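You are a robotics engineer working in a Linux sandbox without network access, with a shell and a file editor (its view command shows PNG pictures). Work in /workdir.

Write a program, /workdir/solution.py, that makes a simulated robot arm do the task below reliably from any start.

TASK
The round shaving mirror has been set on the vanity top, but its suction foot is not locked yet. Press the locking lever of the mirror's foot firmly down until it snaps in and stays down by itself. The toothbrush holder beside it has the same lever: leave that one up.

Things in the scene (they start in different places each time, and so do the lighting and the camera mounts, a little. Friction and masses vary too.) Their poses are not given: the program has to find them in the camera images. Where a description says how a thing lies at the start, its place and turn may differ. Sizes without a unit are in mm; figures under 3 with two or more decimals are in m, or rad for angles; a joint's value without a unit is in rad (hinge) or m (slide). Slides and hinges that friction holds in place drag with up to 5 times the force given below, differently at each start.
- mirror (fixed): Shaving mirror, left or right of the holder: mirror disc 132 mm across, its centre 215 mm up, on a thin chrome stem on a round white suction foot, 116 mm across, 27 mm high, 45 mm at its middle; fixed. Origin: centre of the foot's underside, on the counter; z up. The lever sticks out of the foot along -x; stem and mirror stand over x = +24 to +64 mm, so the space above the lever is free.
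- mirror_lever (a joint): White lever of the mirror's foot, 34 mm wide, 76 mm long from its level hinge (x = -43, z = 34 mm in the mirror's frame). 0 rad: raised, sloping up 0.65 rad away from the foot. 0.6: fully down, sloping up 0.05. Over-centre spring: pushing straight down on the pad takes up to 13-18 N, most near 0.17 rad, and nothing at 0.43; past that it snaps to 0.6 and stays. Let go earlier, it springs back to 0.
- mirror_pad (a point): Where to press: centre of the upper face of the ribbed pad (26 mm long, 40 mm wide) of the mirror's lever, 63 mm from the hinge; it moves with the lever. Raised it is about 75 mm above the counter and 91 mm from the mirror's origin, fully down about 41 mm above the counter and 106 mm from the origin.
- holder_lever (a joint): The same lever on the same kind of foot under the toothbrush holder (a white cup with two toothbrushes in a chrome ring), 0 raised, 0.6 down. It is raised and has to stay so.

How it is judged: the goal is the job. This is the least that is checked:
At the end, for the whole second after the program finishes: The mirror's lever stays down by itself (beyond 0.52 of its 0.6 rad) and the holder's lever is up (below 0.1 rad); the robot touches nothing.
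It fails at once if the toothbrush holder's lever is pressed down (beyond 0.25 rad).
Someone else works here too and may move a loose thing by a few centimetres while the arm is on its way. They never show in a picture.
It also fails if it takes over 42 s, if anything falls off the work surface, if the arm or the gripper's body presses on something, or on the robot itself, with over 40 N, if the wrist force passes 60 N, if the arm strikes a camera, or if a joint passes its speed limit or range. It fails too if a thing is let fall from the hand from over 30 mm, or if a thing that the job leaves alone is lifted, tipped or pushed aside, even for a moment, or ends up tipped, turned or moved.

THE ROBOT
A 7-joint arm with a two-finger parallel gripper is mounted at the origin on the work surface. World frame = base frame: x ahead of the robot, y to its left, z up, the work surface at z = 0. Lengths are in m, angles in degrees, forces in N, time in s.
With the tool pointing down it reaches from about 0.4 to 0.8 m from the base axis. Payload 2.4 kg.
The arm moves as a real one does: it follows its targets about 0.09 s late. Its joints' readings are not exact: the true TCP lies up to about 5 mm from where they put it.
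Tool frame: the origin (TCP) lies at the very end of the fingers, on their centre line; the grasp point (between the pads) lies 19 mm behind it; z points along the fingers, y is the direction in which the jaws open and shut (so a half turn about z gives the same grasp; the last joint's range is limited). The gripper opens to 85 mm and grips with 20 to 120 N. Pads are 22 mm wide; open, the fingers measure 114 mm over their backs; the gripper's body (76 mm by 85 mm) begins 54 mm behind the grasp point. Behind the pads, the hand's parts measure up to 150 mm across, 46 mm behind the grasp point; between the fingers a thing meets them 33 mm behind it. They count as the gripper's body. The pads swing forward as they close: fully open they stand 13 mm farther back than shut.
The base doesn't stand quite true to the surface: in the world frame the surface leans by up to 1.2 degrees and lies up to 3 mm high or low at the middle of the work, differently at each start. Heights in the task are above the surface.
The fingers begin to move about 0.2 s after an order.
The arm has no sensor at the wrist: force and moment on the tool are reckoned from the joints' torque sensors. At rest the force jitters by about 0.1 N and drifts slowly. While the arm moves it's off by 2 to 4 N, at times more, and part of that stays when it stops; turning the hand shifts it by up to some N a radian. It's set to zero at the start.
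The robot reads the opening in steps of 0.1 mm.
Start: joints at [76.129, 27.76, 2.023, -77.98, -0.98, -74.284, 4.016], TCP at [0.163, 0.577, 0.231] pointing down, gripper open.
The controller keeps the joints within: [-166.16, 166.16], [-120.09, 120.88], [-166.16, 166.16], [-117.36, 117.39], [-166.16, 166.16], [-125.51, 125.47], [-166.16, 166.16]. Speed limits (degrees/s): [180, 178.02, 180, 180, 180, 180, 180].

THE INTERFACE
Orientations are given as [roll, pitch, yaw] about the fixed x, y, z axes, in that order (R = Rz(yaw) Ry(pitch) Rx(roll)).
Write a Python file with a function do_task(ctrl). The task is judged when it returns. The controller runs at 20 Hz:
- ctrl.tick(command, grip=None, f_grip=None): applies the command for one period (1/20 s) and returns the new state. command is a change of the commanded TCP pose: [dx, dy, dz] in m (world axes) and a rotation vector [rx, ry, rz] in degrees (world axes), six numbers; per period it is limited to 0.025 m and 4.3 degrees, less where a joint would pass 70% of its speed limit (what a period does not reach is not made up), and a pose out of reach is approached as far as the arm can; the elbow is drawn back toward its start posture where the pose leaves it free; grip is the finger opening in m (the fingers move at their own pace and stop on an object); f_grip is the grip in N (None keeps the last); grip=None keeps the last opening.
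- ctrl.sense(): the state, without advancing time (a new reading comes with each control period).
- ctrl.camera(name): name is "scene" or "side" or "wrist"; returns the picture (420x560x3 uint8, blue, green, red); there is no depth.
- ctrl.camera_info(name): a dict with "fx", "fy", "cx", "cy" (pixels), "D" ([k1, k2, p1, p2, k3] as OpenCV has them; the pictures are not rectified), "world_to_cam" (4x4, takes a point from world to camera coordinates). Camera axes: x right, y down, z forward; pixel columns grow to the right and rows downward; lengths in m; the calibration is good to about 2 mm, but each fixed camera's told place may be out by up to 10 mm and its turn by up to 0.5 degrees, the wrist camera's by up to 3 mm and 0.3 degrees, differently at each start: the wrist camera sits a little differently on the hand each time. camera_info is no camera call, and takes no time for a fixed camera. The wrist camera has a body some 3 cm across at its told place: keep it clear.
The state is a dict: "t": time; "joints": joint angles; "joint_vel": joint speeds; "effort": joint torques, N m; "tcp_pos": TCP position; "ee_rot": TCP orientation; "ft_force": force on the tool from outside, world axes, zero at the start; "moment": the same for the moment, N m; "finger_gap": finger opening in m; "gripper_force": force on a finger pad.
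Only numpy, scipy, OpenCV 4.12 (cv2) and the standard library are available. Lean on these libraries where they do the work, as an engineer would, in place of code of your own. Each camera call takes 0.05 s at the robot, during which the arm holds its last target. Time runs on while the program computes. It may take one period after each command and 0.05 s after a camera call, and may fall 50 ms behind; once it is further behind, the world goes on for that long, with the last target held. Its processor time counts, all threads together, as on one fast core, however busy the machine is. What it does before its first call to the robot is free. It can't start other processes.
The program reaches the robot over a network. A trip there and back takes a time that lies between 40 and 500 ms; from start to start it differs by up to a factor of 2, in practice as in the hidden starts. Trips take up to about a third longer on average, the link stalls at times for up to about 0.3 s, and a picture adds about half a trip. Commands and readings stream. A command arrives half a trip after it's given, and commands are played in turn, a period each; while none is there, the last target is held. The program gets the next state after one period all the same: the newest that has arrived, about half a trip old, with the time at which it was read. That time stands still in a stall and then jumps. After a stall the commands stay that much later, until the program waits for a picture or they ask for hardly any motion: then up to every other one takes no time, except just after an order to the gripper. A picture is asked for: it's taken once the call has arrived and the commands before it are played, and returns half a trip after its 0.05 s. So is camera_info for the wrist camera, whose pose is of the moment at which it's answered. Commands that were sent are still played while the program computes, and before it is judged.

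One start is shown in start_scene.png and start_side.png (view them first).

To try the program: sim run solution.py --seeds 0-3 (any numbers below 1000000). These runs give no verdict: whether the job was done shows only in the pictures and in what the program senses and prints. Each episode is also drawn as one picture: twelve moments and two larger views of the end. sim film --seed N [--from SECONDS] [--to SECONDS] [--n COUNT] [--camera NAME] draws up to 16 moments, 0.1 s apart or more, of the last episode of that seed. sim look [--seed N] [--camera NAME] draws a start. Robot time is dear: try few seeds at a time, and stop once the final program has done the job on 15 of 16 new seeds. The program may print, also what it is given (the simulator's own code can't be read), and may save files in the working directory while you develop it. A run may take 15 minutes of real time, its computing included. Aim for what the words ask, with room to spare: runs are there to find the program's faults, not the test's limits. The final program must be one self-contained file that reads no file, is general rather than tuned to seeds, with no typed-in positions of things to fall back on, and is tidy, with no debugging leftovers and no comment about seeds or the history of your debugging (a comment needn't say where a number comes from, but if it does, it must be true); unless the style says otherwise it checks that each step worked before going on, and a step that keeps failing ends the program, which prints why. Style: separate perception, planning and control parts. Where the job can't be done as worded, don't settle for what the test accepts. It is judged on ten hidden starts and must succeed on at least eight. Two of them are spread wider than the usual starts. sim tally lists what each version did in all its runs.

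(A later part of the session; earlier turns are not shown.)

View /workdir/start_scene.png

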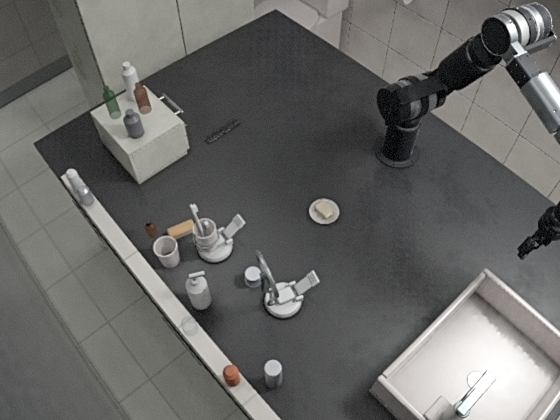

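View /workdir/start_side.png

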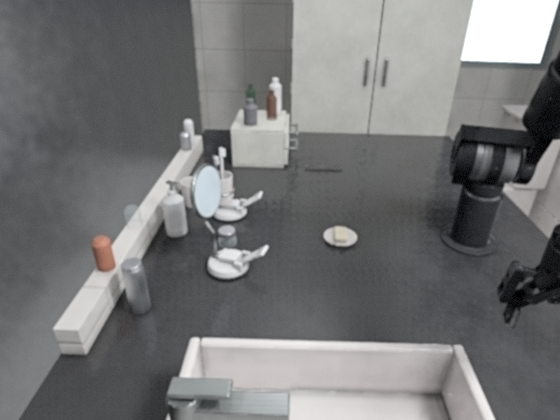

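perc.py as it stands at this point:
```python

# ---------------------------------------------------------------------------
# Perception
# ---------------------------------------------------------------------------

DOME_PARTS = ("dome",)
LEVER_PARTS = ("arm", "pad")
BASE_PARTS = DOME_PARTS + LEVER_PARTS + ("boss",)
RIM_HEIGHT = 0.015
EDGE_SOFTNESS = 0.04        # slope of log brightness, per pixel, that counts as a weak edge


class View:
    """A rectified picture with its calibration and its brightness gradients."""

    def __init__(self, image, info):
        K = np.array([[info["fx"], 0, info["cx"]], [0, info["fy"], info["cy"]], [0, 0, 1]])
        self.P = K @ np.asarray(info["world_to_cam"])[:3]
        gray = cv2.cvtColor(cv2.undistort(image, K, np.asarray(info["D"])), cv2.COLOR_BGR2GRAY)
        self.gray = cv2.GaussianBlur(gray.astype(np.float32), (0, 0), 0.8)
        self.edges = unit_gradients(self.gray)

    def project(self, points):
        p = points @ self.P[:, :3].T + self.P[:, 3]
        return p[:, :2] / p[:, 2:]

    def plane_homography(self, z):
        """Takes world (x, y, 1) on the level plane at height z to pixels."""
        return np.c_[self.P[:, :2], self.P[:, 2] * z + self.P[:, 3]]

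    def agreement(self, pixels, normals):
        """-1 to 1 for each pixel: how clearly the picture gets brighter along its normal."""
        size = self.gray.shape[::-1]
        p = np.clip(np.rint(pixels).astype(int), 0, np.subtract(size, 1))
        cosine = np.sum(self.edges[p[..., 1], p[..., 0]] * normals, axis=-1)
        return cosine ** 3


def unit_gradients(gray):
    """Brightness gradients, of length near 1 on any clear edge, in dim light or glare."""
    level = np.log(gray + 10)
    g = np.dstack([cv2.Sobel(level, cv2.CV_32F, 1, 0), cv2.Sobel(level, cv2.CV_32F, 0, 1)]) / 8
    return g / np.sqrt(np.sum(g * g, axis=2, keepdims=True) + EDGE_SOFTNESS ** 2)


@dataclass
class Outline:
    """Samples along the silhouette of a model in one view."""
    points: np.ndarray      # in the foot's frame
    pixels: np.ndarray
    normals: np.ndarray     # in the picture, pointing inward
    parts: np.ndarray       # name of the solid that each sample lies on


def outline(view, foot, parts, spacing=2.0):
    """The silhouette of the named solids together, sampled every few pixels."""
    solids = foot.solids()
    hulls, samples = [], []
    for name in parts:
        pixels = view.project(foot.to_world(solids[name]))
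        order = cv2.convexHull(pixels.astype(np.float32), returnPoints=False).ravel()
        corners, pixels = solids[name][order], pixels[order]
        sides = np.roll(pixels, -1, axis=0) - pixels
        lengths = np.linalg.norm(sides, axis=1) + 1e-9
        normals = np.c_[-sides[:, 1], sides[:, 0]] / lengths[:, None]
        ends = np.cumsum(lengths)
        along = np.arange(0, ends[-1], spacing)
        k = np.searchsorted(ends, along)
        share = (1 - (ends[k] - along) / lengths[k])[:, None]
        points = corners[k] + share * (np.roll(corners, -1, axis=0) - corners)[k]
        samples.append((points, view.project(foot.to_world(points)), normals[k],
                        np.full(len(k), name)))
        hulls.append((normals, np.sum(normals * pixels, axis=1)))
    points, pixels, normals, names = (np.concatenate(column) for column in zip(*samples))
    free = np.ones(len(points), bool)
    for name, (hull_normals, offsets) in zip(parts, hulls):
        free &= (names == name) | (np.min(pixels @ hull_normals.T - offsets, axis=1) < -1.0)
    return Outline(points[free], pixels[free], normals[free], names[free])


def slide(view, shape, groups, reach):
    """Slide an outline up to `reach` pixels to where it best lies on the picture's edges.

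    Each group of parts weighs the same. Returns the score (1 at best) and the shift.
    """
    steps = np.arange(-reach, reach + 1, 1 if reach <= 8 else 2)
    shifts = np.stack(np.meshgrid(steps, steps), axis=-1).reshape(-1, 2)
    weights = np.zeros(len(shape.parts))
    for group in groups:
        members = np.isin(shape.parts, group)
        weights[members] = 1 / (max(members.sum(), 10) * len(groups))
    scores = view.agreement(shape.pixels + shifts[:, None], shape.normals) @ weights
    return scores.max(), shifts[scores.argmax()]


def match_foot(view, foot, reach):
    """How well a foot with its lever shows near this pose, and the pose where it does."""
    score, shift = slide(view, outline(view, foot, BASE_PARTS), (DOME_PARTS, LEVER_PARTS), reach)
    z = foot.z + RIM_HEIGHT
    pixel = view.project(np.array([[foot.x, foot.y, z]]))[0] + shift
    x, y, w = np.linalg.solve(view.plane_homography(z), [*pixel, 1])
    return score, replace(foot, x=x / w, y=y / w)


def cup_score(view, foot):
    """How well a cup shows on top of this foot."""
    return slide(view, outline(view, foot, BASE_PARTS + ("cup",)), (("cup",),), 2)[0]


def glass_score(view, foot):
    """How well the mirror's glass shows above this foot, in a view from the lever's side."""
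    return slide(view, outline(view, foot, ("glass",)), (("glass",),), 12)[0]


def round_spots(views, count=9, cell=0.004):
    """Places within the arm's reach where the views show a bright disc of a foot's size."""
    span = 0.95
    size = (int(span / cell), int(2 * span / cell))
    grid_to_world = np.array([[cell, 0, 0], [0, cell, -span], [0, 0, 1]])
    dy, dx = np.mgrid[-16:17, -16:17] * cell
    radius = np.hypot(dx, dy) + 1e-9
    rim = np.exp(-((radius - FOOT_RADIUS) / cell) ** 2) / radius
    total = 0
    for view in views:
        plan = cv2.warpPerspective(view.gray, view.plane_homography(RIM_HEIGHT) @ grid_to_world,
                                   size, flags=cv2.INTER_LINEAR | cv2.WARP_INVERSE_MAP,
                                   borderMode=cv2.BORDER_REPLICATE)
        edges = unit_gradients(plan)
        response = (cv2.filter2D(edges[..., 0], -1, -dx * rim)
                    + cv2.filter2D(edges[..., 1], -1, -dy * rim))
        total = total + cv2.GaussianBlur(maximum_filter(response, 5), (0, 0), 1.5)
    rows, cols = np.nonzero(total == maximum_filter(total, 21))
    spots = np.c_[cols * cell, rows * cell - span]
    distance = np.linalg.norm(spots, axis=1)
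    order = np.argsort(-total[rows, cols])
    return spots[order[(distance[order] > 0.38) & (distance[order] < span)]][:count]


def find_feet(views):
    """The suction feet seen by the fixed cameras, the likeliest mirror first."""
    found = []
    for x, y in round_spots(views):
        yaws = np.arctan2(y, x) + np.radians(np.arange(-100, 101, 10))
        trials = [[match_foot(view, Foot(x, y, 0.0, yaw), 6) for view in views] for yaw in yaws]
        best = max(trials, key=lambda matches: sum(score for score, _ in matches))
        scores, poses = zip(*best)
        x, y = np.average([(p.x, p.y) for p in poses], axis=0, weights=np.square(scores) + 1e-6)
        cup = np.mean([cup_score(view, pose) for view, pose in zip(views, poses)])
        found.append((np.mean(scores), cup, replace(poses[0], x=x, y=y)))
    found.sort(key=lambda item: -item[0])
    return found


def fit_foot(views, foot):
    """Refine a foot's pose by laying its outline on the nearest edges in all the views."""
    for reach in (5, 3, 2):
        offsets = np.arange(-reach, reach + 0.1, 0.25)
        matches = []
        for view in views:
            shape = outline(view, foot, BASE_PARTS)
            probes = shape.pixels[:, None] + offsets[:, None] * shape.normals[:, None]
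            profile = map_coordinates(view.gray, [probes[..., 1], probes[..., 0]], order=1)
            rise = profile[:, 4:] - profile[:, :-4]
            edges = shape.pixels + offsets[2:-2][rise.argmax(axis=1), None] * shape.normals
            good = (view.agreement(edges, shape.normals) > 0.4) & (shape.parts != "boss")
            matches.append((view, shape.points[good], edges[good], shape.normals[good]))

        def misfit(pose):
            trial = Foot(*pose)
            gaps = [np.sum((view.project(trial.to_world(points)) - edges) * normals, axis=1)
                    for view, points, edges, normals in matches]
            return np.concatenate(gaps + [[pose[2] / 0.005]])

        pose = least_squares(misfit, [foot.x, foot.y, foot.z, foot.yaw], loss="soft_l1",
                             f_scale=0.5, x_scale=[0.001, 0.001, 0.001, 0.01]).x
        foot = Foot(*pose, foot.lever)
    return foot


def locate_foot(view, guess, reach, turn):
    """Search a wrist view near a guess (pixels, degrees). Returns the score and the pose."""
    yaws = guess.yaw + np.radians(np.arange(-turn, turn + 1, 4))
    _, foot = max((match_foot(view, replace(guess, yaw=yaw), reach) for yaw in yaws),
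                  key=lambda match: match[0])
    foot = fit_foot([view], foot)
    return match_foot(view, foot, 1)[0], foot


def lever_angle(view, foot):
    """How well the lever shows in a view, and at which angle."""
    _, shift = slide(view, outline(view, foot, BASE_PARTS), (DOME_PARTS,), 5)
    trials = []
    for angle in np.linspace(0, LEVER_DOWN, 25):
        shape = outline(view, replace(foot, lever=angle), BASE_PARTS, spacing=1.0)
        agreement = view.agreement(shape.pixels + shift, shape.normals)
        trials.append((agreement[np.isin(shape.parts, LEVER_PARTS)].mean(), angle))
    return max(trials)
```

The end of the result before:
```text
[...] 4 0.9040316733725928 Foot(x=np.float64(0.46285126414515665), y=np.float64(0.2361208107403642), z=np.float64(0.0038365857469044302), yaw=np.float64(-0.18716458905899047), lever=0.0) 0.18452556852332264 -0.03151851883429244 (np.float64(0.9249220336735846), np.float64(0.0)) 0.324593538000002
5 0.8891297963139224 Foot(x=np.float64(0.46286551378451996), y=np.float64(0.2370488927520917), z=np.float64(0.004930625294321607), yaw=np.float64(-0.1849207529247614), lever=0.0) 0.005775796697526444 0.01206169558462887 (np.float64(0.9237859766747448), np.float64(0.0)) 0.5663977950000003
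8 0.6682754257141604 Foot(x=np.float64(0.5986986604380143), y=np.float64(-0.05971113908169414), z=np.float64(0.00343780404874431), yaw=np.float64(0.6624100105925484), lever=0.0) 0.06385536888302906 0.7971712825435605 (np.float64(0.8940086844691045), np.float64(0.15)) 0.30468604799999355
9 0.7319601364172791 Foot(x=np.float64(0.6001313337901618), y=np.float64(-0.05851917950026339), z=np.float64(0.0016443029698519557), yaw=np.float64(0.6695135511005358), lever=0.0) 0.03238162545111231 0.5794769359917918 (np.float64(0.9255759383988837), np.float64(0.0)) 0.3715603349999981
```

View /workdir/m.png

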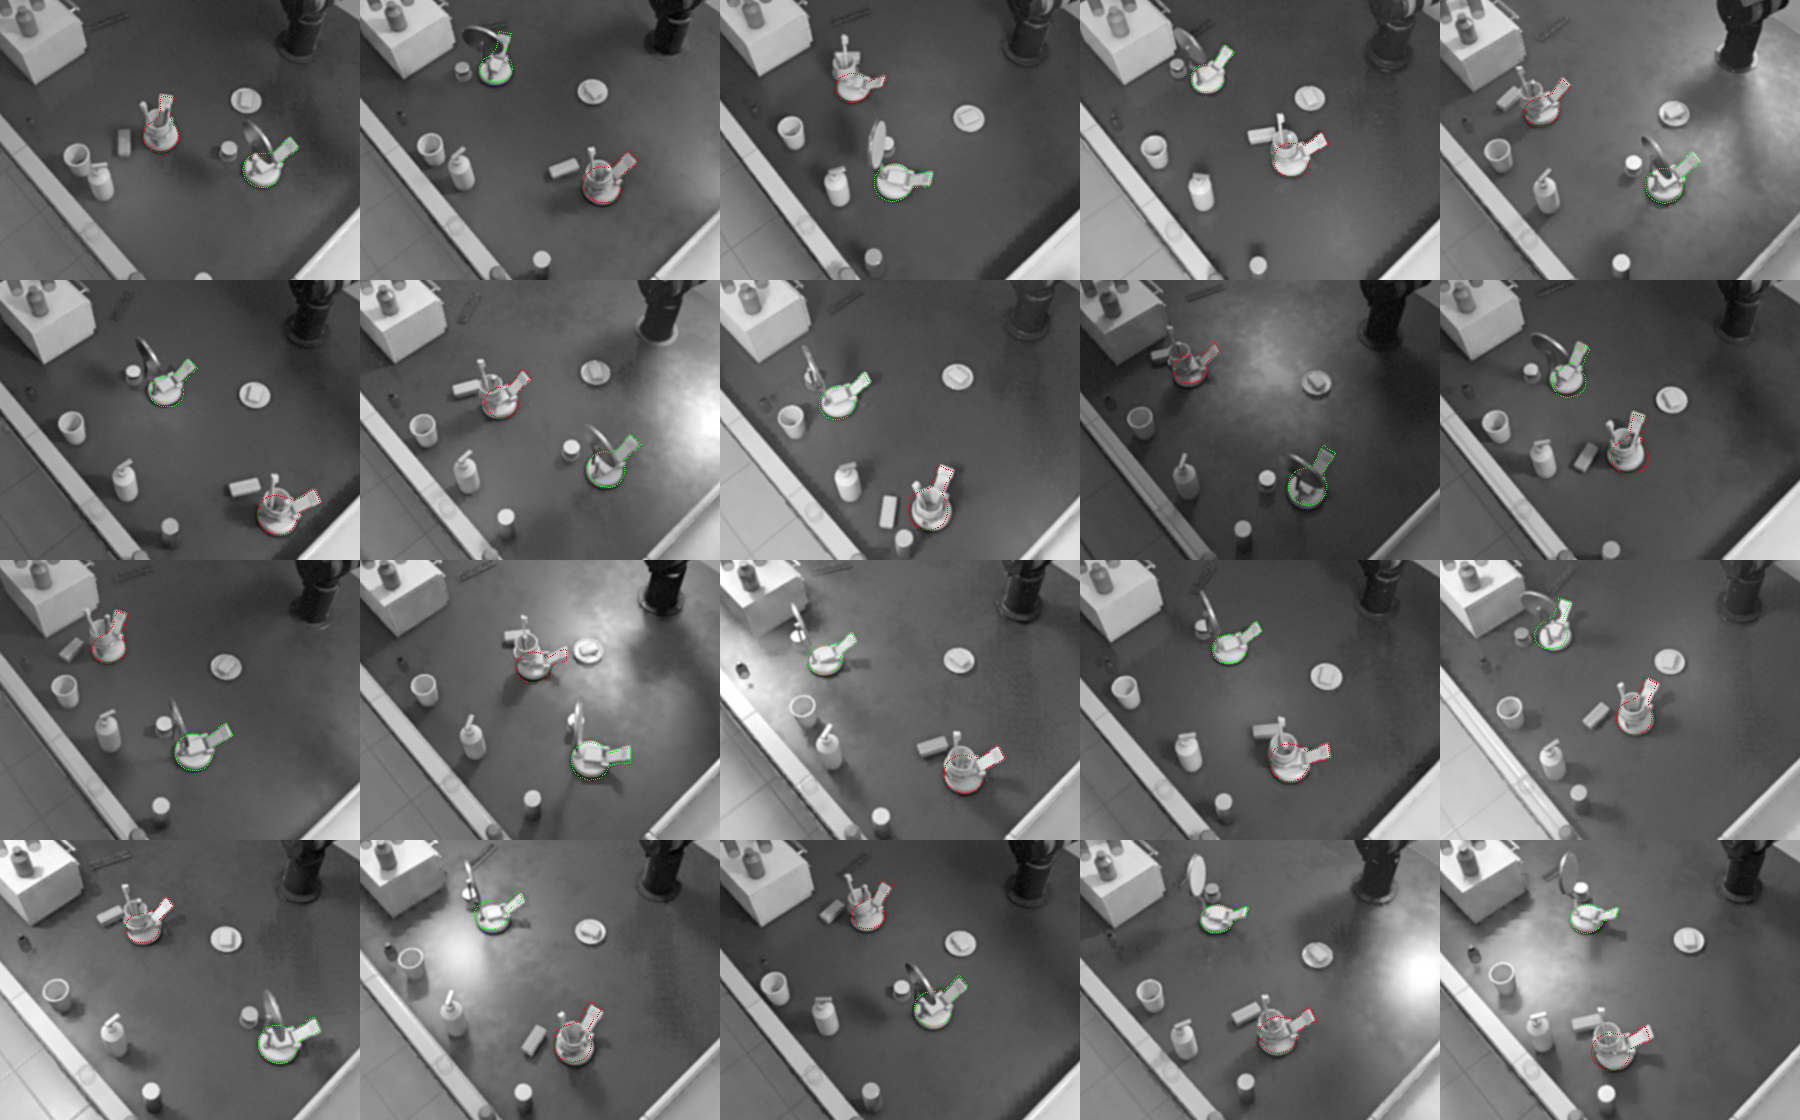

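```bash
cd /workdir; python3 - <<'E'
import numpy as np
from scipy.optimize import least_squares
d=np.array([(0.5999,0.2306,-77.98),(0.4892,.3808,-78.51),(.4421,.3605,-88.81),(.4255,.2004,-108.17),(.4255,.1305,-113.0),(.5332,.3309,-75.94),(.4942,.2006,-96.52)])
r=least_squares(lambda p:d[:,0]**2+(d[:,1]+p[0])**2-p[1]-p[2]*np.cos(np.radians(d[:,2])),[0,.3,.3]);p=r.x;print(p,r.fun)
for z in (.04,.15,.34,.36): print(z,[np.sqrt(max(0,p[1]+p[2]*np.cos(np.radians(a))-(z+p[0])**2)).round(3) for a in (117.3,115,25,0)])
E
```

```text
[0.05986401 0.3596612  0.36263856] [ 0.00906754  0.00160373  0.00496586  0.0022107  -0.00067832 -0.01076108
 -0.00640844]
0.04 [np.float64(0.428), np.float64(0.443), np.float64(0.824), np.float64(0.844)]
0.15 [np.float64(0.386), np.float64(0.403), np.float64(0.803), np.float64(0.824)]
0.34 [np.float64(0.183), np.float64(0.216), np.float64(0.727), np.float64(0.75)]
0.36 [np.float64(0.131), np.float64(0.174), np.float64(0.716), np.float64(0.739)]
```

```bash
cd /workdir; cat > fk.py <<'E'
import numpy as np,pickle
from scipy.optimize import least_squares
from scipy.spatial.transform import Rotation as R
np.set_printoptions(precision=4,suppress=True)
S=[x[3] for x in pickle.load(open('data/p1.pkl','rb'))]
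def fk(q,p):
    r=R.from_euler('ZYZ',q[:3],degrees=True); r2=r*R.from_euler('YZ',[-q[3],q[4]],degrees=True); r3=r2*R.from_euler('Y',-q[5],degrees=True)
    r4=r*R.from_euler('Y',-q[3],degrees=True)
    return np.array([0,0,p[0]])+r.apply([p[3],0,p[1]])+r4.apply([p[4],0,p[2]])+r3.apply([0,0,.3])
r=least_squares(lambda p:np.concatenate([fk(s['joints'],p)-s['tcp_pos'] for s in S]),[.3,.4,.4,0,0]);p=r.x;print(p,abs(r.fun).max())
for z in (.04,.15,.34,.36):
    o=[]
    for a in (117.3,115,30,15):
        q2=least_squares(lambda x:fk([0,x[0],0,-a,0,-(180-x[0]-a)],p)[2]-z,[40]).x[0];o.append(fk([0,q2,0,-a,0,-(180-q2-a)],p)[0])
    print(z,np.array(o))
E
python3 fk.py
```

```text
[0.3056 0.4022 0.4117 0.0027 0.0136] 0.037823431989045114
0.04 [0.413  0.427  0.7828 0.8049]
0.15 [0.3885 0.4034 0.7701 0.7926]
0.34 [0.2449 0.2678 0.7086 0.733 ]
0.36 [0.2149 0.2407 0.6988 0.7235]
```

```bash
cd /workdir; cat > fk.py <<'E'
import numpy as np,pickle
from scipy.optimize import least_squares
from scipy.spatial.transform import Rotation as R
np.set_printoptions(precision=4,suppress=True)
S=[x[3] for x in pickle.load(open('data/p1.pkl','rb'))]
def fk(q,p):
    r=R.from_euler('ZYZ',q[:3],degrees=True); r2=r*R.from_euler('YZ',[-q[3],q[4]],degrees=True); r3=r2*R.from_euler('Y',-q[5],degrees=True)
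    r4=r*R.from_euler('Y',-q[3],degrees=True)
    return np.array([0,0,p[0]])+r.apply([p[3],p[5],p[1]])+r4.apply([p[4],0,p[2]])+r3.apply([p[6],0,.3])+R.from_euler('Z',q[0],degrees=True).apply([0,p[7],0])
r=least_squares(lambda p:np.concatenate([fk(s['joints'],p)-s['tcp_pos'] for s in S]+[1e-3*p[3:]]),[.3,.4,.4,0,0,0,0,0]);p=r.x;print(p,abs(r.fun).max())
for z in (.04,.15,.34,.36):
    o=[]
    for a in (117.3,115,30,15):
        q2=least_squares(lambda x:fk([0,x[0],0,-a,0,-(180-x[0]-a)],p)[2]-z,[40]).x[0];o.append(np.hypot(*fk([0,q2,0,-a,0,-(180-q2-a)],p)[:2]))
    print(z,np.array(o))
E
python3 fk.py
```

```text
[ 0.2523  0.4403  0.4069 -0.003   0.0015 -0.1074 -0.0022  0.0732] 0.0031510553141277375
0.04 [0.4325 0.4472 0.8154 0.8376]
0.15 [0.3944 0.4104 0.7958 0.8186]
0.34 [0.2085 0.2376 0.7224 0.7474]
0.36 [0.1655 0.201  0.7112 0.7367]
```

```bash
cd /workdir; python3 - <<'E'
s=open('perc.py').read()
s=s.replace('''    found.sort(key=lambda item: -item[0])
    return found
''','''    found.sort(key=lambda item: -item[0])
    pair = [(cup, foot) for score, cup, foot in found[:2] if score > MIN_SEARCH_SCORE]
    return [foot for _, foot in sorted(pair, key=lambda item: item[0])]
''')
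s=s.replace('''as a weak edge
''','''as a weak edge
MIN_SEARCH_SCORE = 0.35
MIN_FOOT_SCORE = 0.5
MIN_GLASS_SCORE = 0.35
MIN_LEVER_SCORE = 0.45
''')
s=s.replace('''def lever_angle(''','''def is_mirror(view, foot):
    """Whether a wrist view shows the mirror's glass above this foot, and no cup on it."""
    glass = glass_score(view, foot)
    return glass > MIN_GLASS_SCORE and glass > cup_score(view, foot) + 0.2


def lever_angle(''')
open('perc.py','w').write(s)
E
cat > tail.py <<'E'


# ---------------------------------------------------------------------------
# Planning
# ---------------------------------------------------------------------------

TRAVEL_HEIGHT = 0.35        # fingertips clear the mirror's top
HOVER_HEIGHT = 0.15
FAR_REACH = 0.68            # at travel height
NEAR_REACH = 0.455          # at the lever's height, with the hand upright
HAND_LENGTH = 0.30
CAMERA_OFFSET = 0.085       # along the tool's x
HOLDER_CLEARANCE = 0.15
MAX_WRIST_TURN = np.radians(140)
TIP_INSET = 0.005           # the fingertips' outer edge meets the sloping pad first


def wrap(angle):
    return (angle + np.pi) % (2 * np.pi) - np.pi


def azimuth(point):
    return np.arctan2(point[1], point[0])


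@dataclass(frozen=True)
class Hand:
    """A pose of the downward hand: TCP position, yaw, and lean away from the base (rad)."""
    position: np.ndarray
    yaw: float
    lean: float = 0.0

    def rotation(self):
        tangent = np.array([-np.sin(azimuth(self.position)), np.cos(azimuth(self.position)), 0])
        return (Rotation.from_rotvec(self.lean * tangent)
                * Rotation.from_euler("xz", [np.pi, self.yaw]))

    def at_height(self, z):
        return replace(self, position=np.array([*self.position[:2], z]))

    def polar(self):
        """Coordinates that, blended linearly, swing round the base and never wind the wrist."""
        x, y, z = self.position
        around = azimuth(self.position)
        return np.array([np.hypot(x, y), around, z, wrap(self.yaw - around), self.lean])

    @staticmethod
    def from_polar(radius, around, z, turn, lean):
        position = np.array([radius * np.cos(around), radius * np.sin(around), z])
        return Hand(position, around + turn, lean)


def tip_point(foot, angle):
    """Where the TCP is while the fingertips rest on the pad with the lever at this angle."""
    return foot.to_world(on_lever(PAD_CENTRE, angle) + [TIP_INSET, 0, 0])


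def hand_yaw(foot, others):
    """A yaw that puts the wrist camera beside the lever, clear of mirror and holder."""
    tip = tip_point(foot, 0.0)

    def cost(offset):
        yaw = foot.yaw + np.radians(offset)
        camera = tip[:2] + CAMERA_OFFSET * np.array([np.cos(yaw), np.sin(yaw)])
        crowded = any(np.hypot(*(camera - (o.x, o.y))) < HOLDER_CLEARANCE for o in others)
        wound_up = abs(wrap(yaw - azimuth(tip))) > MAX_WRIST_TURN
        return wound_up, crowded, np.linalg.norm(camera) + 0.002 * abs(abs(offset) - 90)

    return foot.yaw + np.radians(min((90, -90, 75, -75), key=cost))


def overview_pose(foot, yaw, back):
    """High up and `back` behind the pad: the camera sees foot, lever and what the foot carries."""
    xy = foot.to_world(on_lever(PAD_CENTRE, 0.0) - [back, 0, 0])[:2]
    xy -= 0.03 * np.array([np.cos(yaw), np.sin(yaw)])
    xy *= min(1.0, FAR_REACH / np.linalg.norm(xy))
    return Hand(np.array([*xy, TRAVEL_HEIGHT]), yaw)


def hover_pose(foot, yaw):
    """Over the pad. Near the base the hand leans outward to keep the elbow off its stop."""
    shortfall = NEAR_REACH - np.linalg.norm(tip_point(foot, LEVER_DOWN)[:2])
    lean = np.clip(shortfall / HAND_LENGTH, 0.0, np.radians(10))
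    return Hand(tip_point(foot, 0.0), yaw, lean).at_height(HOVER_HEIGHT)


def press_point(foot, depth):
    """The TCP on the pad's arc, `depth` below first touch (straight above it if negative)."""
    angles = np.linspace(0, LEVER_DOWN, 13)
    arc = np.array([tip_point(foot, angle) for angle in angles])
    depths = arc[0, 2] - arc[:, 2]
    return np.array([np.interp(depth, depths, arc[:, 0]), np.interp(depth, depths, arc[:, 1]),
                     arc[0, 2] - depth])


# ---------------------------------------------------------------------------
# Control
# ---------------------------------------------------------------------------

PERIOD = 0.05
MAX_FORCE = 30.0
TOUCH_FORCE = 4.0
RUN_UP = 0.018              # free travel above the pad, where the force reading is zeroed
FIRST_STROKE = 0.012        # past the spring's peak
FULL_STROKE = 0.034         # the lever's whole travel
FOLLOW_THROUGH = 0.007      # from where the spring's force fades to well beyond the snap


class Arm:
    """Streams targets to the robot with the fingers shut, and logs what it reports."""

    def __init__(self, ctrl):
        self.ctrl = ctrl
        self.state = ctrl.sense()
        self.position, self.rotation = self.measured()
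        self.hand = Hand(self.position, np.radians(self.state["ee_rot"][2]))
        self.log = []

    def measured(self):
        return (np.array(self.state["tcp_pos"]),
                Rotation.from_euler("xyz", self.state["ee_rot"], degrees=True))

    def step(self, hand):
        """Command one period's motion."""
        rotation = hand.rotation()
        turn = (rotation * self.rotation.inv()).as_rotvec(degrees=True)
        self.state = self.ctrl.tick([*(hand.position - self.position), *turn], grip=0.0, f_grip=60)
        self.hand, self.position, self.rotation = hand, hand.position, rotation
        self.log.append(self.state)

    def force(self):
        return np.linalg.norm(self.state["ft_force"])

    def glide(self, goal, speed, guarded=True):
        """Move with a smooth start and stop, at a mean `speed`."""
        start, change = self.hand.polar(), goal.polar() - self.hand.polar()
        length = np.linalg.norm(change[:3] * [1, start[0], 1])
        duration = max(length / speed, abs(change[3] + change[1]) / 0.85, abs(change[3]) / 1.0, 0.5)
        for u in np.linspace(0, 1, int(duration / PERIOD) + 2)[1:]:
            self.step(Hand.from_polar(*(start + change * u * u * (3 - 2 * u))))
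            if guarded and self.force() > MAX_FORCE:
                raise StepFailed(f"the hand met something on its way ({self.force():.0f} N)")

    def settle(self, tolerance=0.002):
        """Wait until the delayed readings show the arm at rest. True if at its target."""
        for _ in range(36):
            self.step(self.hand)
            position, rotation = self.measured()
            if (np.linalg.norm(position - self.position) < tolerance
                    and (rotation * self.rotation.inv()).magnitude() < 0.02
                    and np.abs(self.state["joint_vel"]).max() < 1.0):
                return True
        return False

    def move(self, goal, speed):
        """Glide to a pose and check that the arm arrived, making up any shortfall once."""
        self.glide(goal, speed)
        if self.settle():
            return
        self.position, self.rotation = self.measured()
        self.hand = replace(goal, position=self.position,
                            yaw=np.radians(self.state["ee_rot"][2]))
        self.glide(goal, speed / 2)
        if not self.settle(0.004):
            raise StepFailed(f"the arm did not reach {np.round(goal.position, 3)}")

    def rise(self, z):
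        """Go straight up to at least this height."""
        if self.position[2] < z - 0.001:
            self.glide(self.hand.at_height(z), 0.15, guarded=False)

    def look(self, camera):
        return View(self.ctrl.camera(camera), self.ctrl.camera_info(camera))


class Press:
    """One push of the shut fingertips along the arc of a lever's pad."""

    def __init__(self, arm, foot):
        self.arm, self.foot = arm, foot
        self.depth = -RUN_UP
        arm.move(replace(arm.hand, position=press_point(foot, self.depth)), 0.08)
        arm.log.clear()

    def readings(self):
        """Depth of the TCP and the push that it feels, for each reading so far."""
        depths = tip_point(self.foot, 0.0)[2] - np.array([s["tcp_pos"][2] for s in self.arm.log])
        forces = np.array([s["ft_force"][2] for s in self.arm.log])
        early = depths < depths[0] + 0.006
        return depths, forces - forces[early][-3:].mean()

    def advance(self, limit, speed):
        """Go one period further down the arc, no deeper than `limit`."""
        self.depth = min(self.depth + speed * PERIOD, limit)
        self.arm.step(replace(self.arm.hand, position=press_point(self.foot, self.depth)))
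        if self.arm.force() > MAX_FORCE:
            raise StepFailed(f"the lever resists with {self.arm.force():.0f} N")

    def faded_at(self):
        """The depth at which the spring's push fell away after its peak, or None."""
        depths, forces = self.readings()
        peak = forces.argmax()
        faded = np.nonzero(forces[peak:] < 0.3 * forces[peak])[0]
        return depths[peak + faded[0]] if len(faded) else None

    def run(self):
        while self.depth < FIRST_STROKE:
            self.advance(FIRST_STROKE, 0.02)
        self.arm.settle(0.005)
        depths, forces = self.readings()
        if forces.max() < 1.5 * TOUCH_FORCE:
            raise StepFailed("the fingertips did not meet the lever")
        bottom = depths[np.argmax(forces > TOUCH_FORCE)] + FULL_STROKE
        limit = bottom - 0.002
        while self.depth < limit:
            self.advance(limit, 0.008)
            faded = self.faded_at()
            if faded is not None:
                limit = min(limit, faded + FOLLOW_THROUGH)
        self.arm.settle()
        depths, forces = self.readings()
        print(f"pressed with up to {forces.max():.1f} N, {forces[-1]:.1f} N left at the bottom")


# ---------------------------------------------------------------------------
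# The task
# ---------------------------------------------------------------------------

ATTEMPTS = 3
LAST_START = 30.0           # no new press is begun after this time


def search(arm):
    """Find the feet with the fixed cameras."""
    for _ in range(ATTEMPTS):
        feet = find_feet([arm.look("scene"), arm.look("side")])
        if feet:
            return feet
    raise StepFailed("no suction foot is to be seen")


def identify_mirror(arm, feet):
    """Look at the feet from above until one carries the mirror. Returns it and the hand's yaw."""
    for back, guess in product((0.02, 0.07), feet):
        yaw = hand_yaw(guess, [other for other in feet if other is not guess])
        arm.rise(TRAVEL_HEIGHT)
        arm.move(overview_pose(guess, yaw, back), 0.25)
        view = arm.look("wrist")
        score, foot = locate_foot(view, guess, reach=24, turn=20)
        if score > MIN_FOOT_SCORE and is_mirror(view, foot):
            return foot, yaw
    raise StepFailed("none of the feet is seen to carry the mirror")


def measure_lever(arm, foot):
    """The mirror's pose from close up."""
    score, refined = locate_foot(arm.look("wrist"), foot, reach=14, turn=4)
    if score < MIN_FOOT_SCORE or refined.distance(foot) > 0.015:
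        raise StepFailed("the close view does not confirm the foot's pose")
    return refined


def lever_is_down(arm, foot):
    score, angle = lever_angle(arm.look("wrist"), foot)
    if score < MIN_LEVER_SCORE:
        raise StepFailed("the lever can't be made out in the close view")
    print(f"lever seen at {angle:.2f} rad")
    return angle > LEVER_SNAP


def lock_lever(arm, foot, yaw):
    """Press the lever, let go, and see that it stays down; try again if not."""
    arm.move(hover_pose(foot, yaw), 0.15)
    for attempt in range(ATTEMPTS):
        try:
            if attempt == 0 or not lever_is_down(arm, foot):
                foot = measure_lever(arm, foot)
                Press(arm, foot).run()
                arm.rise(HOVER_HEIGHT)
                arm.settle()
                if not lever_is_down(arm, foot):
                    raise StepFailed("the lever sprang back")
            return
        except StepFailed as failure:
            print(f"attempt {attempt + 1}: {failure}")
            arm.rise(HOVER_HEIGHT)
            arm.settle()
            if arm.state["t"] > LAST_START:
                break
    raise StepFailed("the lever is not seen to stay down")


def do_task(ctrl):
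    arm = Arm(ctrl)
    try:
        mirror, yaw = identify_mirror(arm, search(arm))
        lock_lever(arm, mirror, yaw)
        print("done: the mirror's lever is locked down")
    except StepFailed as failure:
        print(f"giving up: {failure}")
E
cat > dbg.py <<'E'

import pickle,hashlib
_D=dict(views=[],press=[],states=[])
def _wrap(name):
    f=globals()[name]
    def g(*a,**k):
        r=f(*a,**k)
        if len(_D['views'])>2 or name=='find_feet':
            fm=lambda x:('Foot(%.4f %.4f %.4f %.1f)'%(x.x,x.y,x.z,np.degrees(x.yaw)) if isinstance(x,Foot) else ' '.join(map(fm,x)) if isinstance(x,(tuple,list)) else '%.2f'%x)
            print('  ',name,fm(r),'t=%.1f'%_D['c'].sense()['t'])
        return r
    globals()[name]=g
for _n in ('find_feet','locate_foot','glass_score','cup_score','lever_angle'): _wrap(_n)
class _C:
    def __init__(s,c): s.c=c
    def sense(s): return s.c.sense()
    def tick(s,*a,**k): r=s.c.tick(*a,**k);_D['states'].append(r);return r
    def camera(s,n): s.im=s.c.camera(n);return s.im
    def camera_info(s,n): i=s.c.camera_info(n);_D['views'].append((n,s.im,i));return i
_run=Press.run
def _r(s):
    try:_run(s)
    finally:
        d,f=s.readings();_D['press'].append((d,f,[x['ft_force'] for x in s.arm.log],[x['t'] for x in s.arm.log]));print('   touch %.1f fade %s end %.1f/%.1f lean %.1f'%(1e3*d[np.argmax(f>4)],s.faded_at() and round(1e3*s.faded_at(),1),1e3*d[-1],1e3*s.depth,np.degrees(s.arm.hand.lean)))
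Press.run=_r
_dt=do_task
def do_task(c):
    _D['c']=c;_dt(_C(c));del _D['c']
    q=np.array([s['joints'] for s in _D['states']]);h=hashlib.md5(_D['views'][0][2]['world_to_cam'].tobytes()).hexdigest()[:6]
    print('   ID',h,'j4',q[:,3].min().round(),q[:,3].max().round(),'j7',q[:,6].min().round(),q[:,6].max().round())
    pickle.dump(_D,open(f'data/r_{h}.pkl','wb'))
E
cat > mk.sh <<'E'
cat head.py perc.py tail.py > solution.py; cat solution.py dbg.py > dev.py
E
cat > plot.py <<'E'
import sys,re,pickle,cv2,numpy as np
ids=re.findall(r'ID (\w+)',open(sys.argv[1]).read());rows=[]
for h in ids:
    D=pickle.load(open(f'data/r_{h}.pkl','rb'));w=[v[1] for v in D['views'][2:]];w=(w[:2]+w[-1:]+[w[0]*0]*3)[:3]
    g=np.full((420,560,3),255,np.uint8)
    P=lambda d,f:np.c_[(np.array(d)*1e3+20)*9,330-np.array(f)*12].astype(np.int32)
    for x in range(-20,45,10): cv2.polylines(g,[P([x/1e3]*2,[-10,30])],0,(200,200,200) if x else (0,0,0))
    for y in range(-5,30,5): cv2.polylines(g,[P([-.02,.05],[y,y])],0,(200,200,200) if y else (0,0,0))
    for d,f,F,t in D['press']:
        F=np.array(F)-F[0];cv2.polylines(g,[P(d,f)],0,(0,0,255),2);cv2.polylines(g,[P(d,F[:,0])],0,(0,160,0));cv2.polylines(g,[P(d,F[:,1])],0,(255,0,0))
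    rows.append(np.hstack(w+[g]))
if len(rows)>4:
    rows=[cv2.resize(r,None,fx=.45,fy=.45,interpolation=cv2.INTER_AREA) for r in rows];rows+=[rows[0]*0]*(len(rows)%2);rows=[np.hstack(rows[k:k+2]) for k in range(0,len(rows),2)]
cv2.imwrite('m.png',np.vstack(rows))
E
sh mk.sh; sim run dev.py --seeds 0-2 | tee log.txt; python3 plot.py log.txt
```

View /workdir/m.png

```text
seed 0: ran (11.38 s, 1.05 s of it while the program computed)
  peaks (forces smoothed over 0.04 s; joint_speed as a share of its limit): {'wrist_N': 1.01, 'joint_speed': 0.3}
  printed:
       find_feet Foot(0.4523 0.2379 0.0000 -12.2) Foot(0.5932 -0.0516 0.0000 35.2) t=1.2
    giving up: the arm did not reach [0.35  0.291 0.35 ]
       ID 05e022 j4 -88.0 -65.0 j7 4.0 145.0
seed 1: ran (12.42 s, 0.91 s of it while the program computed)
  peaks (forces smoothed over 0.04 s; joint_speed as a share of its limit): {'wrist_N': 0.92, 'joint_speed': 0.17}
  printed:
       find_feet Foot(0.5278 -0.3011 0.0000 31.4) Foot(0.5622 0.2346 0.0000 -6.8) t=1.3
    giving up: the arm did not reach [ 0.418 -0.333  0.35 ]
       ID fd19b8 j4 -78.0 -65.0 j7 4.0 23.0
seed 2: ran (19.35 s, 1.32 s of it while the program computed)
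  peaks (forces smoothed over 0.04 s; joint_speed as a share of its limit): {'wrist_N': 13.47, 'joint_speed': 0.18}
  printed:
       find_feet Foot(0.6736 0.1123 0.0000 -50.3) Foot(0.5621 -0.2279 0.0000 -52.0) t=1.6
       locate_foot 0.89 Foot(0.6738 0.0967 -0.0010 -51.7) t=9.3
       glass_score 0.84 t=9.3
       cup_score -0.01 t=9.3
       locate_foot 0.88 Foot(0.6719 0.0989 0.0011 -51.3) t=11.6
    pressed with up to 13.1 N, -0.3 N left at the bottom
       touch -4.7 fade 18.8 end 24.6/25.8 lean 0.0
       lever_angle 0.90 0.60 t=17.9
    lever seen at 0.60 rad
    done: the mirror's lever is locked down
       ID 498455 j4 -82.0 -61.0 j7 -21.0 4.0
seed 0 drawn, picture: /workdir/pics/film_25_0.png
seed 1 drawn, picture: /workdir/pics/film_25_1.png
seed 2 drawn, picture: /workdir/pics/film_25_2.png
3 run
Traceback (most recent call last):
  File "/workdir/plot.py", line 4, in <module>
    D=pickle.load(open(f'data/r_{h}.pkl','rb'));w=[v[1] for v in D['views'][2:]];w=(w[:2]+w[-1:]+[w[0]*0]*3)[:3]
                                                                                                  ~^^^
IndexError: list index out of range
```

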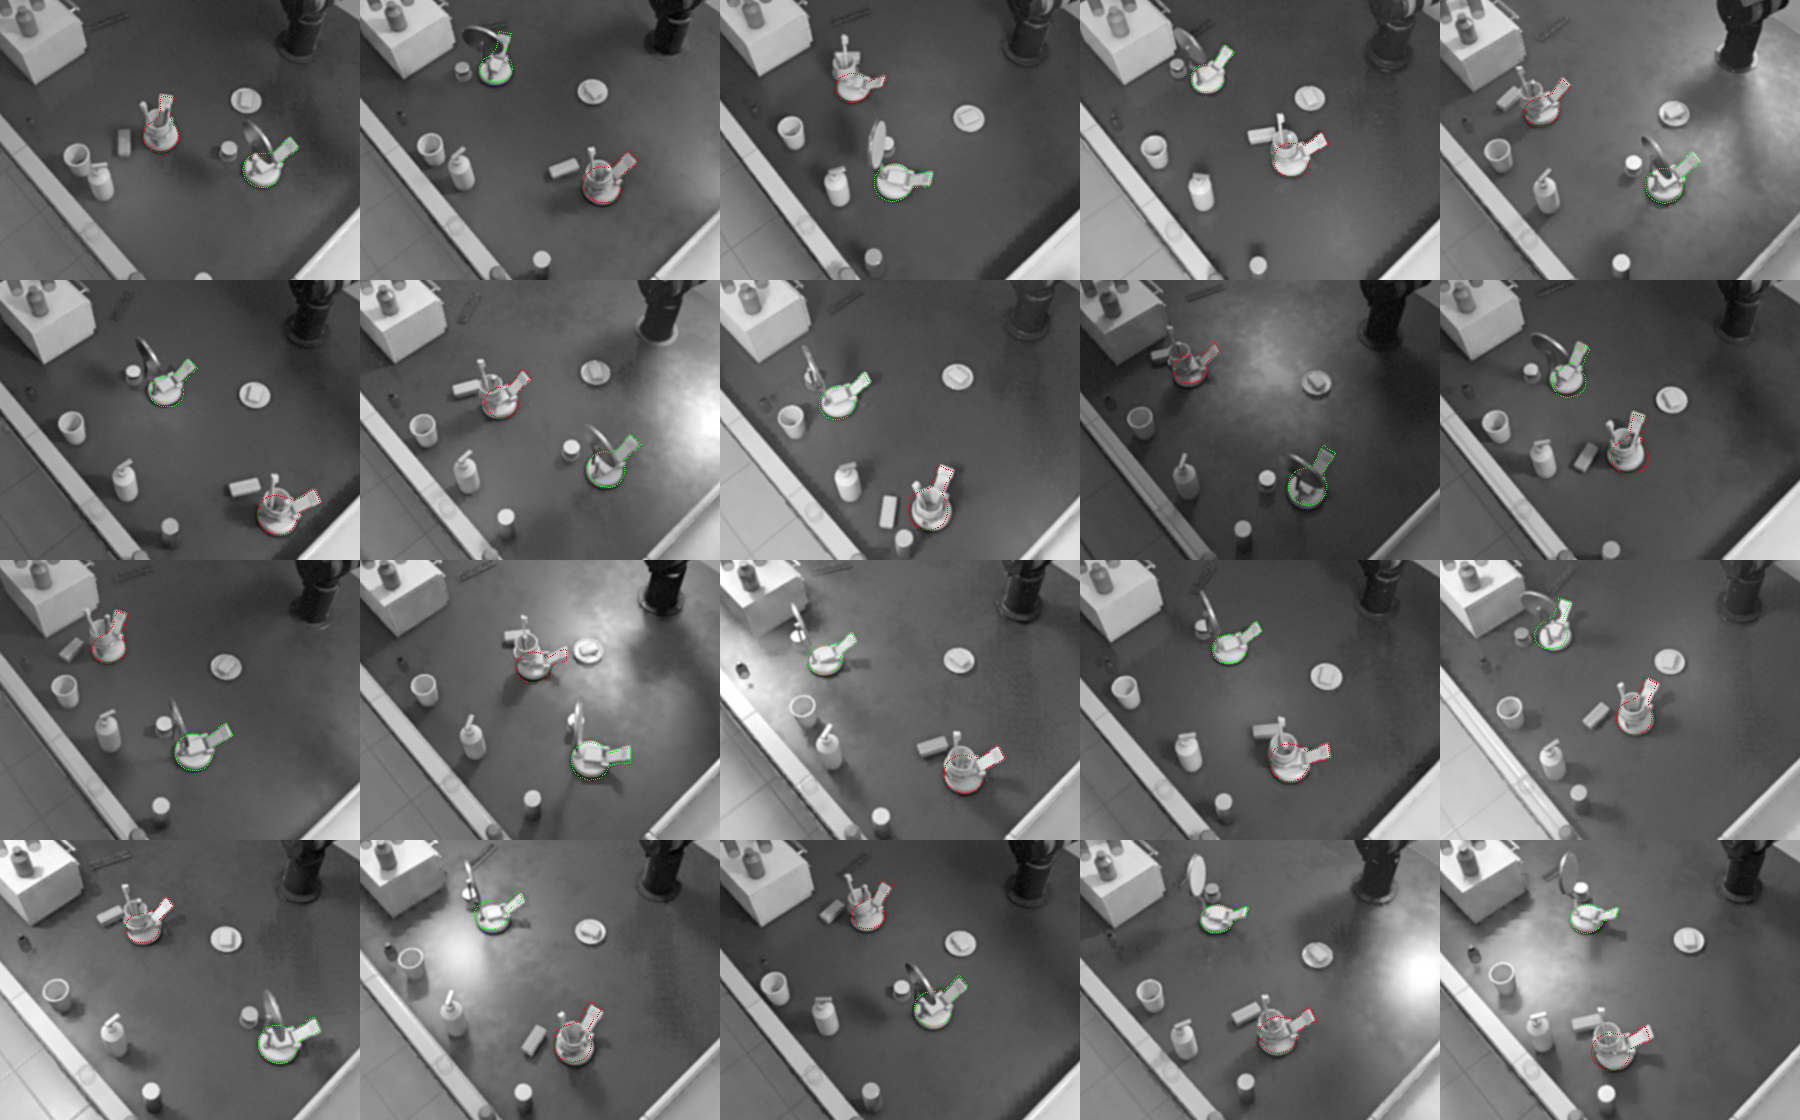

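```bash
cd /workdir; python3 - <<'E'
import pickle,numpy as np
np.set_printoptions(precision=4,suppress=True,linewidth=200)
for h in('05e022','fd19b8'):
    S=pickle.load(open(f'data/r_{h}.pkl','rb'))['states']
    for s in S[-100::4]: print('%.2f'%s['t'],s['tcp_pos'],s['ee_rot'].round(1),s['joint_vel'].round(1))
    print()
E
sed -i "s/\[w\[0\]\*0\]/[D['views'][0][1]*0]/" plot.py; python3 plot.py log.txt
```

View /workdir/m.png

```text
4.87 [0.3342 0.3475 0.3509] [180.   -0.1 -69.2] [-4.5 -4.9 -5.9 -6.6  0.1  1.2 45.6]
5.07 [0.3401 0.3291 0.3508] [179.9  -0.  -80. ] [-4.7 -4.6 -3.9 -5.6 -0.   1.1 39.9]
5.27 [0.3445 0.3135 0.3508] [179.9  -0.  -89.1] [-4.9 -4.1 -1.6 -4.9 -1.2  0.6 32.6]
5.45 [0.3474 0.3022 0.3509] [179.9  -0.  -95.6] [-4.8 -3.7 -0.1 -3.9 -1.5  0.6 24.4]
5.67 [0.3501 0.2925 0.351 ] [ 179.9   -0.  -100.7] [-4.9 -2.6  3.7 -2.6 -1.9  0.6 13.5]
5.87 [0.3505 0.2905 0.3508] [ 180.    -0.1 -102.2] [-4.8 -1.4  6.1 -1.2 -1.7  0.2  2.6]
6.07 [0.3504 0.2908 0.3506] [ 180.    -0.1 -102.2] [-4.4 -1.4  5.7 -0.9 -1.5  0.1  1. ]
6.27 [0.3505 0.2907 0.3506] [ 180.    -0.1 -102.2] [-4.3 -1.2  5.3 -1.  -1.3 -0.   1. ]
6.47 [0.3505 0.2907 0.3506] [ 180.    -0.1 -102.2] [-4.  -1.1  4.8 -0.9 -1.2  0.1  0.7]
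6.66 [0.3505 0.2907 0.3506] [ 180.    -0.1 -102.2] [-3.8 -1.1  4.6 -0.7 -1.1 -0.1  0.7]
6.87 [0.3505 0.2907 0.3507] [ 180.    -0.1 -102.2] [-3.5 -1.   4.2 -0.8 -0.9  0.1  0.7]
7.07 [0.3505 0.2907 0.3506] [ 180.    -0.1 -102.2] [-3.3 -0.8  4.  -0.7 -0.9  0.1  0.6]
7.26 [0.3505 0.2907 0.3507] [ 180.    -0.1 -102.2] [-3.2 -0.8  3.8 -0.7 -0.8  0.1  0.6]
7.46 [0.3505 0.2907 0.3507] [ 180.    -0.1 -102.2] [-2.8 -0.8  3.4 -0.6 -0.7  0.   0.5]
7.66 [0.3505 0.2908 0.3506] [ 180.    -0.1 -102.2] [-2.8 -0.8  3.2 -0.8 -0.4  0.5  0.3]
7.87 [0.3505 0.2907 0.3505] [-180.     0.  -102.2] [-2.6 -0.7  3.1 -0.9 -0.7  0.3  0.4]
8.07 [0.3504 0.2907 0.3501] [ 180.    -0.  -102.2] [-2.4 -0.6  2.7 -0.8 -0.5  0.3  0.4]
8.27 [0.3504 0.2907 0.35  ] [ 180.    -0.  -102.2] [-2.3 -0.5  2.7 -0.5 -0.4  0.   0.4]
8.46 [0.3504 0.2907 0.35  ] [ 180.    -0.  -102.2] [-2.  -0.5  2.5 -0.3 -0.5 -0.   0.3]
8.66 [0.3504 0.2907 0.35  ] [ 180.    -0.  -102.2] [-2.1 -0.5  2.4 -0.4 -0.4  0.1  0.3]
8.87 [0.3504 0.2907 0.35  ] [ 180.     0.  -102.2] [-1.8 -0.3  2.2 -0.4 -0.3 -0.   0.2]
9.06 [0.3504 0.2907 0.35  ] [-180.     0.  -102.2] [-1.7 -0.5  2.  -0.4 -0.4  0.1  0.3]
9.27 [0.3504 0.2907 0.35  ] [ 180.    -0.  -102.2] [-1.6 -0.3  1.8 -0.4 -0.2  0.   0.3]
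9.45 [0.3504 0.2907 0.35  ] [-180.     0.  -102.2] [-1.5 -0.3  1.7 -0.3 -0.3  0.   0.2]
9.67 [0.3504 0.2907 0.35  ] [ 180.     0.  -102.2] [-1.  -0.3  1.1 -0.2 -0.2 -0.1  0.2]

6.05 [ 0.4888 -0.2341  0.3497] [179.9   0.  -43.3] [-22.1  -1.3  -1.7  -2.3   0.2   0.5   3.9]
6.24 [ 0.468  -0.2683  0.3497] [180.    0.  -48.3] [-19.5  -1.5  -0.2  -2.1   0.    0.5   3.8]
6.44 [ 0.448  -0.2965  0.3498] [-180.     0.   -52.7] [-16.4  -1.7   0.   -1.9  -1.5   0.7   3.4]
6.65 [ 0.4316 -0.3172  0.35  ] [180.   0. -56.] [-12.4  -1.9   3.7  -1.8  -1.9   0.4   3.1]
6.85 [ 0.4216 -0.3289  0.35  ] [180.   -0.  -57.9] [-8.7 -1.8  5.  -1.5 -2.4  0.4  2.5]
7.04 [ 0.4178 -0.3331  0.3501] [180.   -0.  -58.6] [-4.8 -1.8  6.7 -1.3 -2.8  0.3  2. ]
7.25 [ 0.4181 -0.3328  0.35  ] [-180.    -0.   -58.6] [-4.  -1.7  6.3 -1.2 -2.7  0.3  1.7]
7.45 [ 0.4179 -0.333   0.35  ] [180.   -0.  -58.6] [-4.  -1.5  6.  -1.2 -2.4  0.2  1.7]
7.64 [ 0.4178 -0.3331  0.35  ] [180.   -0.  -58.6] [-3.8 -1.4  5.5 -1.1 -2.2  0.2  1.5]
7.84 [ 0.4178 -0.3332  0.35  ] [180.   -0.  -58.6] [-3.5 -1.4  5.2 -1.  -2.   0.2  1.4]
8.05 [ 0.4178 -0.3332  0.35  ] [180.   -0.  -58.6] [-3.3 -1.2  4.8 -1.1 -1.8  0.2  1.3]
8.25 [ 0.4178 -0.3332  0.35  ] [180.   -0.  -58.6] [-3.  -1.1  4.5 -0.9 -1.7  0.1  1.3]
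8.44 [ 0.4178 -0.3332  0.35  ] [180.   -0.  -58.6] [-2.9 -1.   4.2 -0.8 -1.6  0.3  1.1]
8.65 [ 0.4178 -0.3332  0.35  ] [180.   -0.  -58.6] [-2.8 -0.9  3.8 -0.9 -1.4  0.1  1. ]
8.83 [ 0.4178 -0.3332  0.35  ] [180.   -0.  -58.6] [-2.6 -0.8  3.6 -0.8 -1.2  0.1  0.9]
9.05 [ 0.4177 -0.3332  0.35  ] [-180.     0.   -58.6] [-2.4 -0.8  3.4 -0.7 -1.1  0.   0.8]
9.24 [ 0.4177 -0.3332  0.35  ] [-180.     0.   -58.6] [-2.1 -0.7  3.2 -0.7 -1.1  0.1  0.6]
9.45 [ 0.4177 -0.3332  0.35  ] [-180.    -0.   -58.6] [-2.  -0.7  2.8 -0.6 -1.  -0.1  0.7]
9.64 [ 0.4177 -0.3332  0.35  ] [-180.    -0.   -58.6] [-2.  -0.5  2.7 -0.6 -0.9  0.1  0.6]
9.84 [ 0.4177 -0.3332  0.35  ] [-180.    -0.   -58.6] [-1.8 -0.6  2.5 -0.5 -0.9 -0.   0.7]
10.05 [ 0.4177 -0.3332  0.35  ] [-180.    -0.   -58.6] [-1.7 -0.6  2.4 -0.3 -0.8 -0.   0.6]
10.25 [ 0.4177 -0.3332  0.35  ] [-180.    -0.   -58.6] [-1.6 -0.5  2.2 -0.4 -0.7  0.1  0.5]
10.45 [ 0.4177 -0.3332  0.35  ] [-180.    -0.   -58.6] [-1.4 -0.4  2.  -0.4 -0.7 -0.   0.4]
10.64 [ 0.4177 -0.3332  0.35  ] [-180.     0.   -58.6] [-1.4 -0.4  1.9 -0.4 -0.6 -0.   0.5]
10.84 [ 0.4177 -0.3332  0.35  ] [-180.    -0.   -58.6] [-1.3 -0.4  1.8 -0.4 -0.6  0.   0.5]
```

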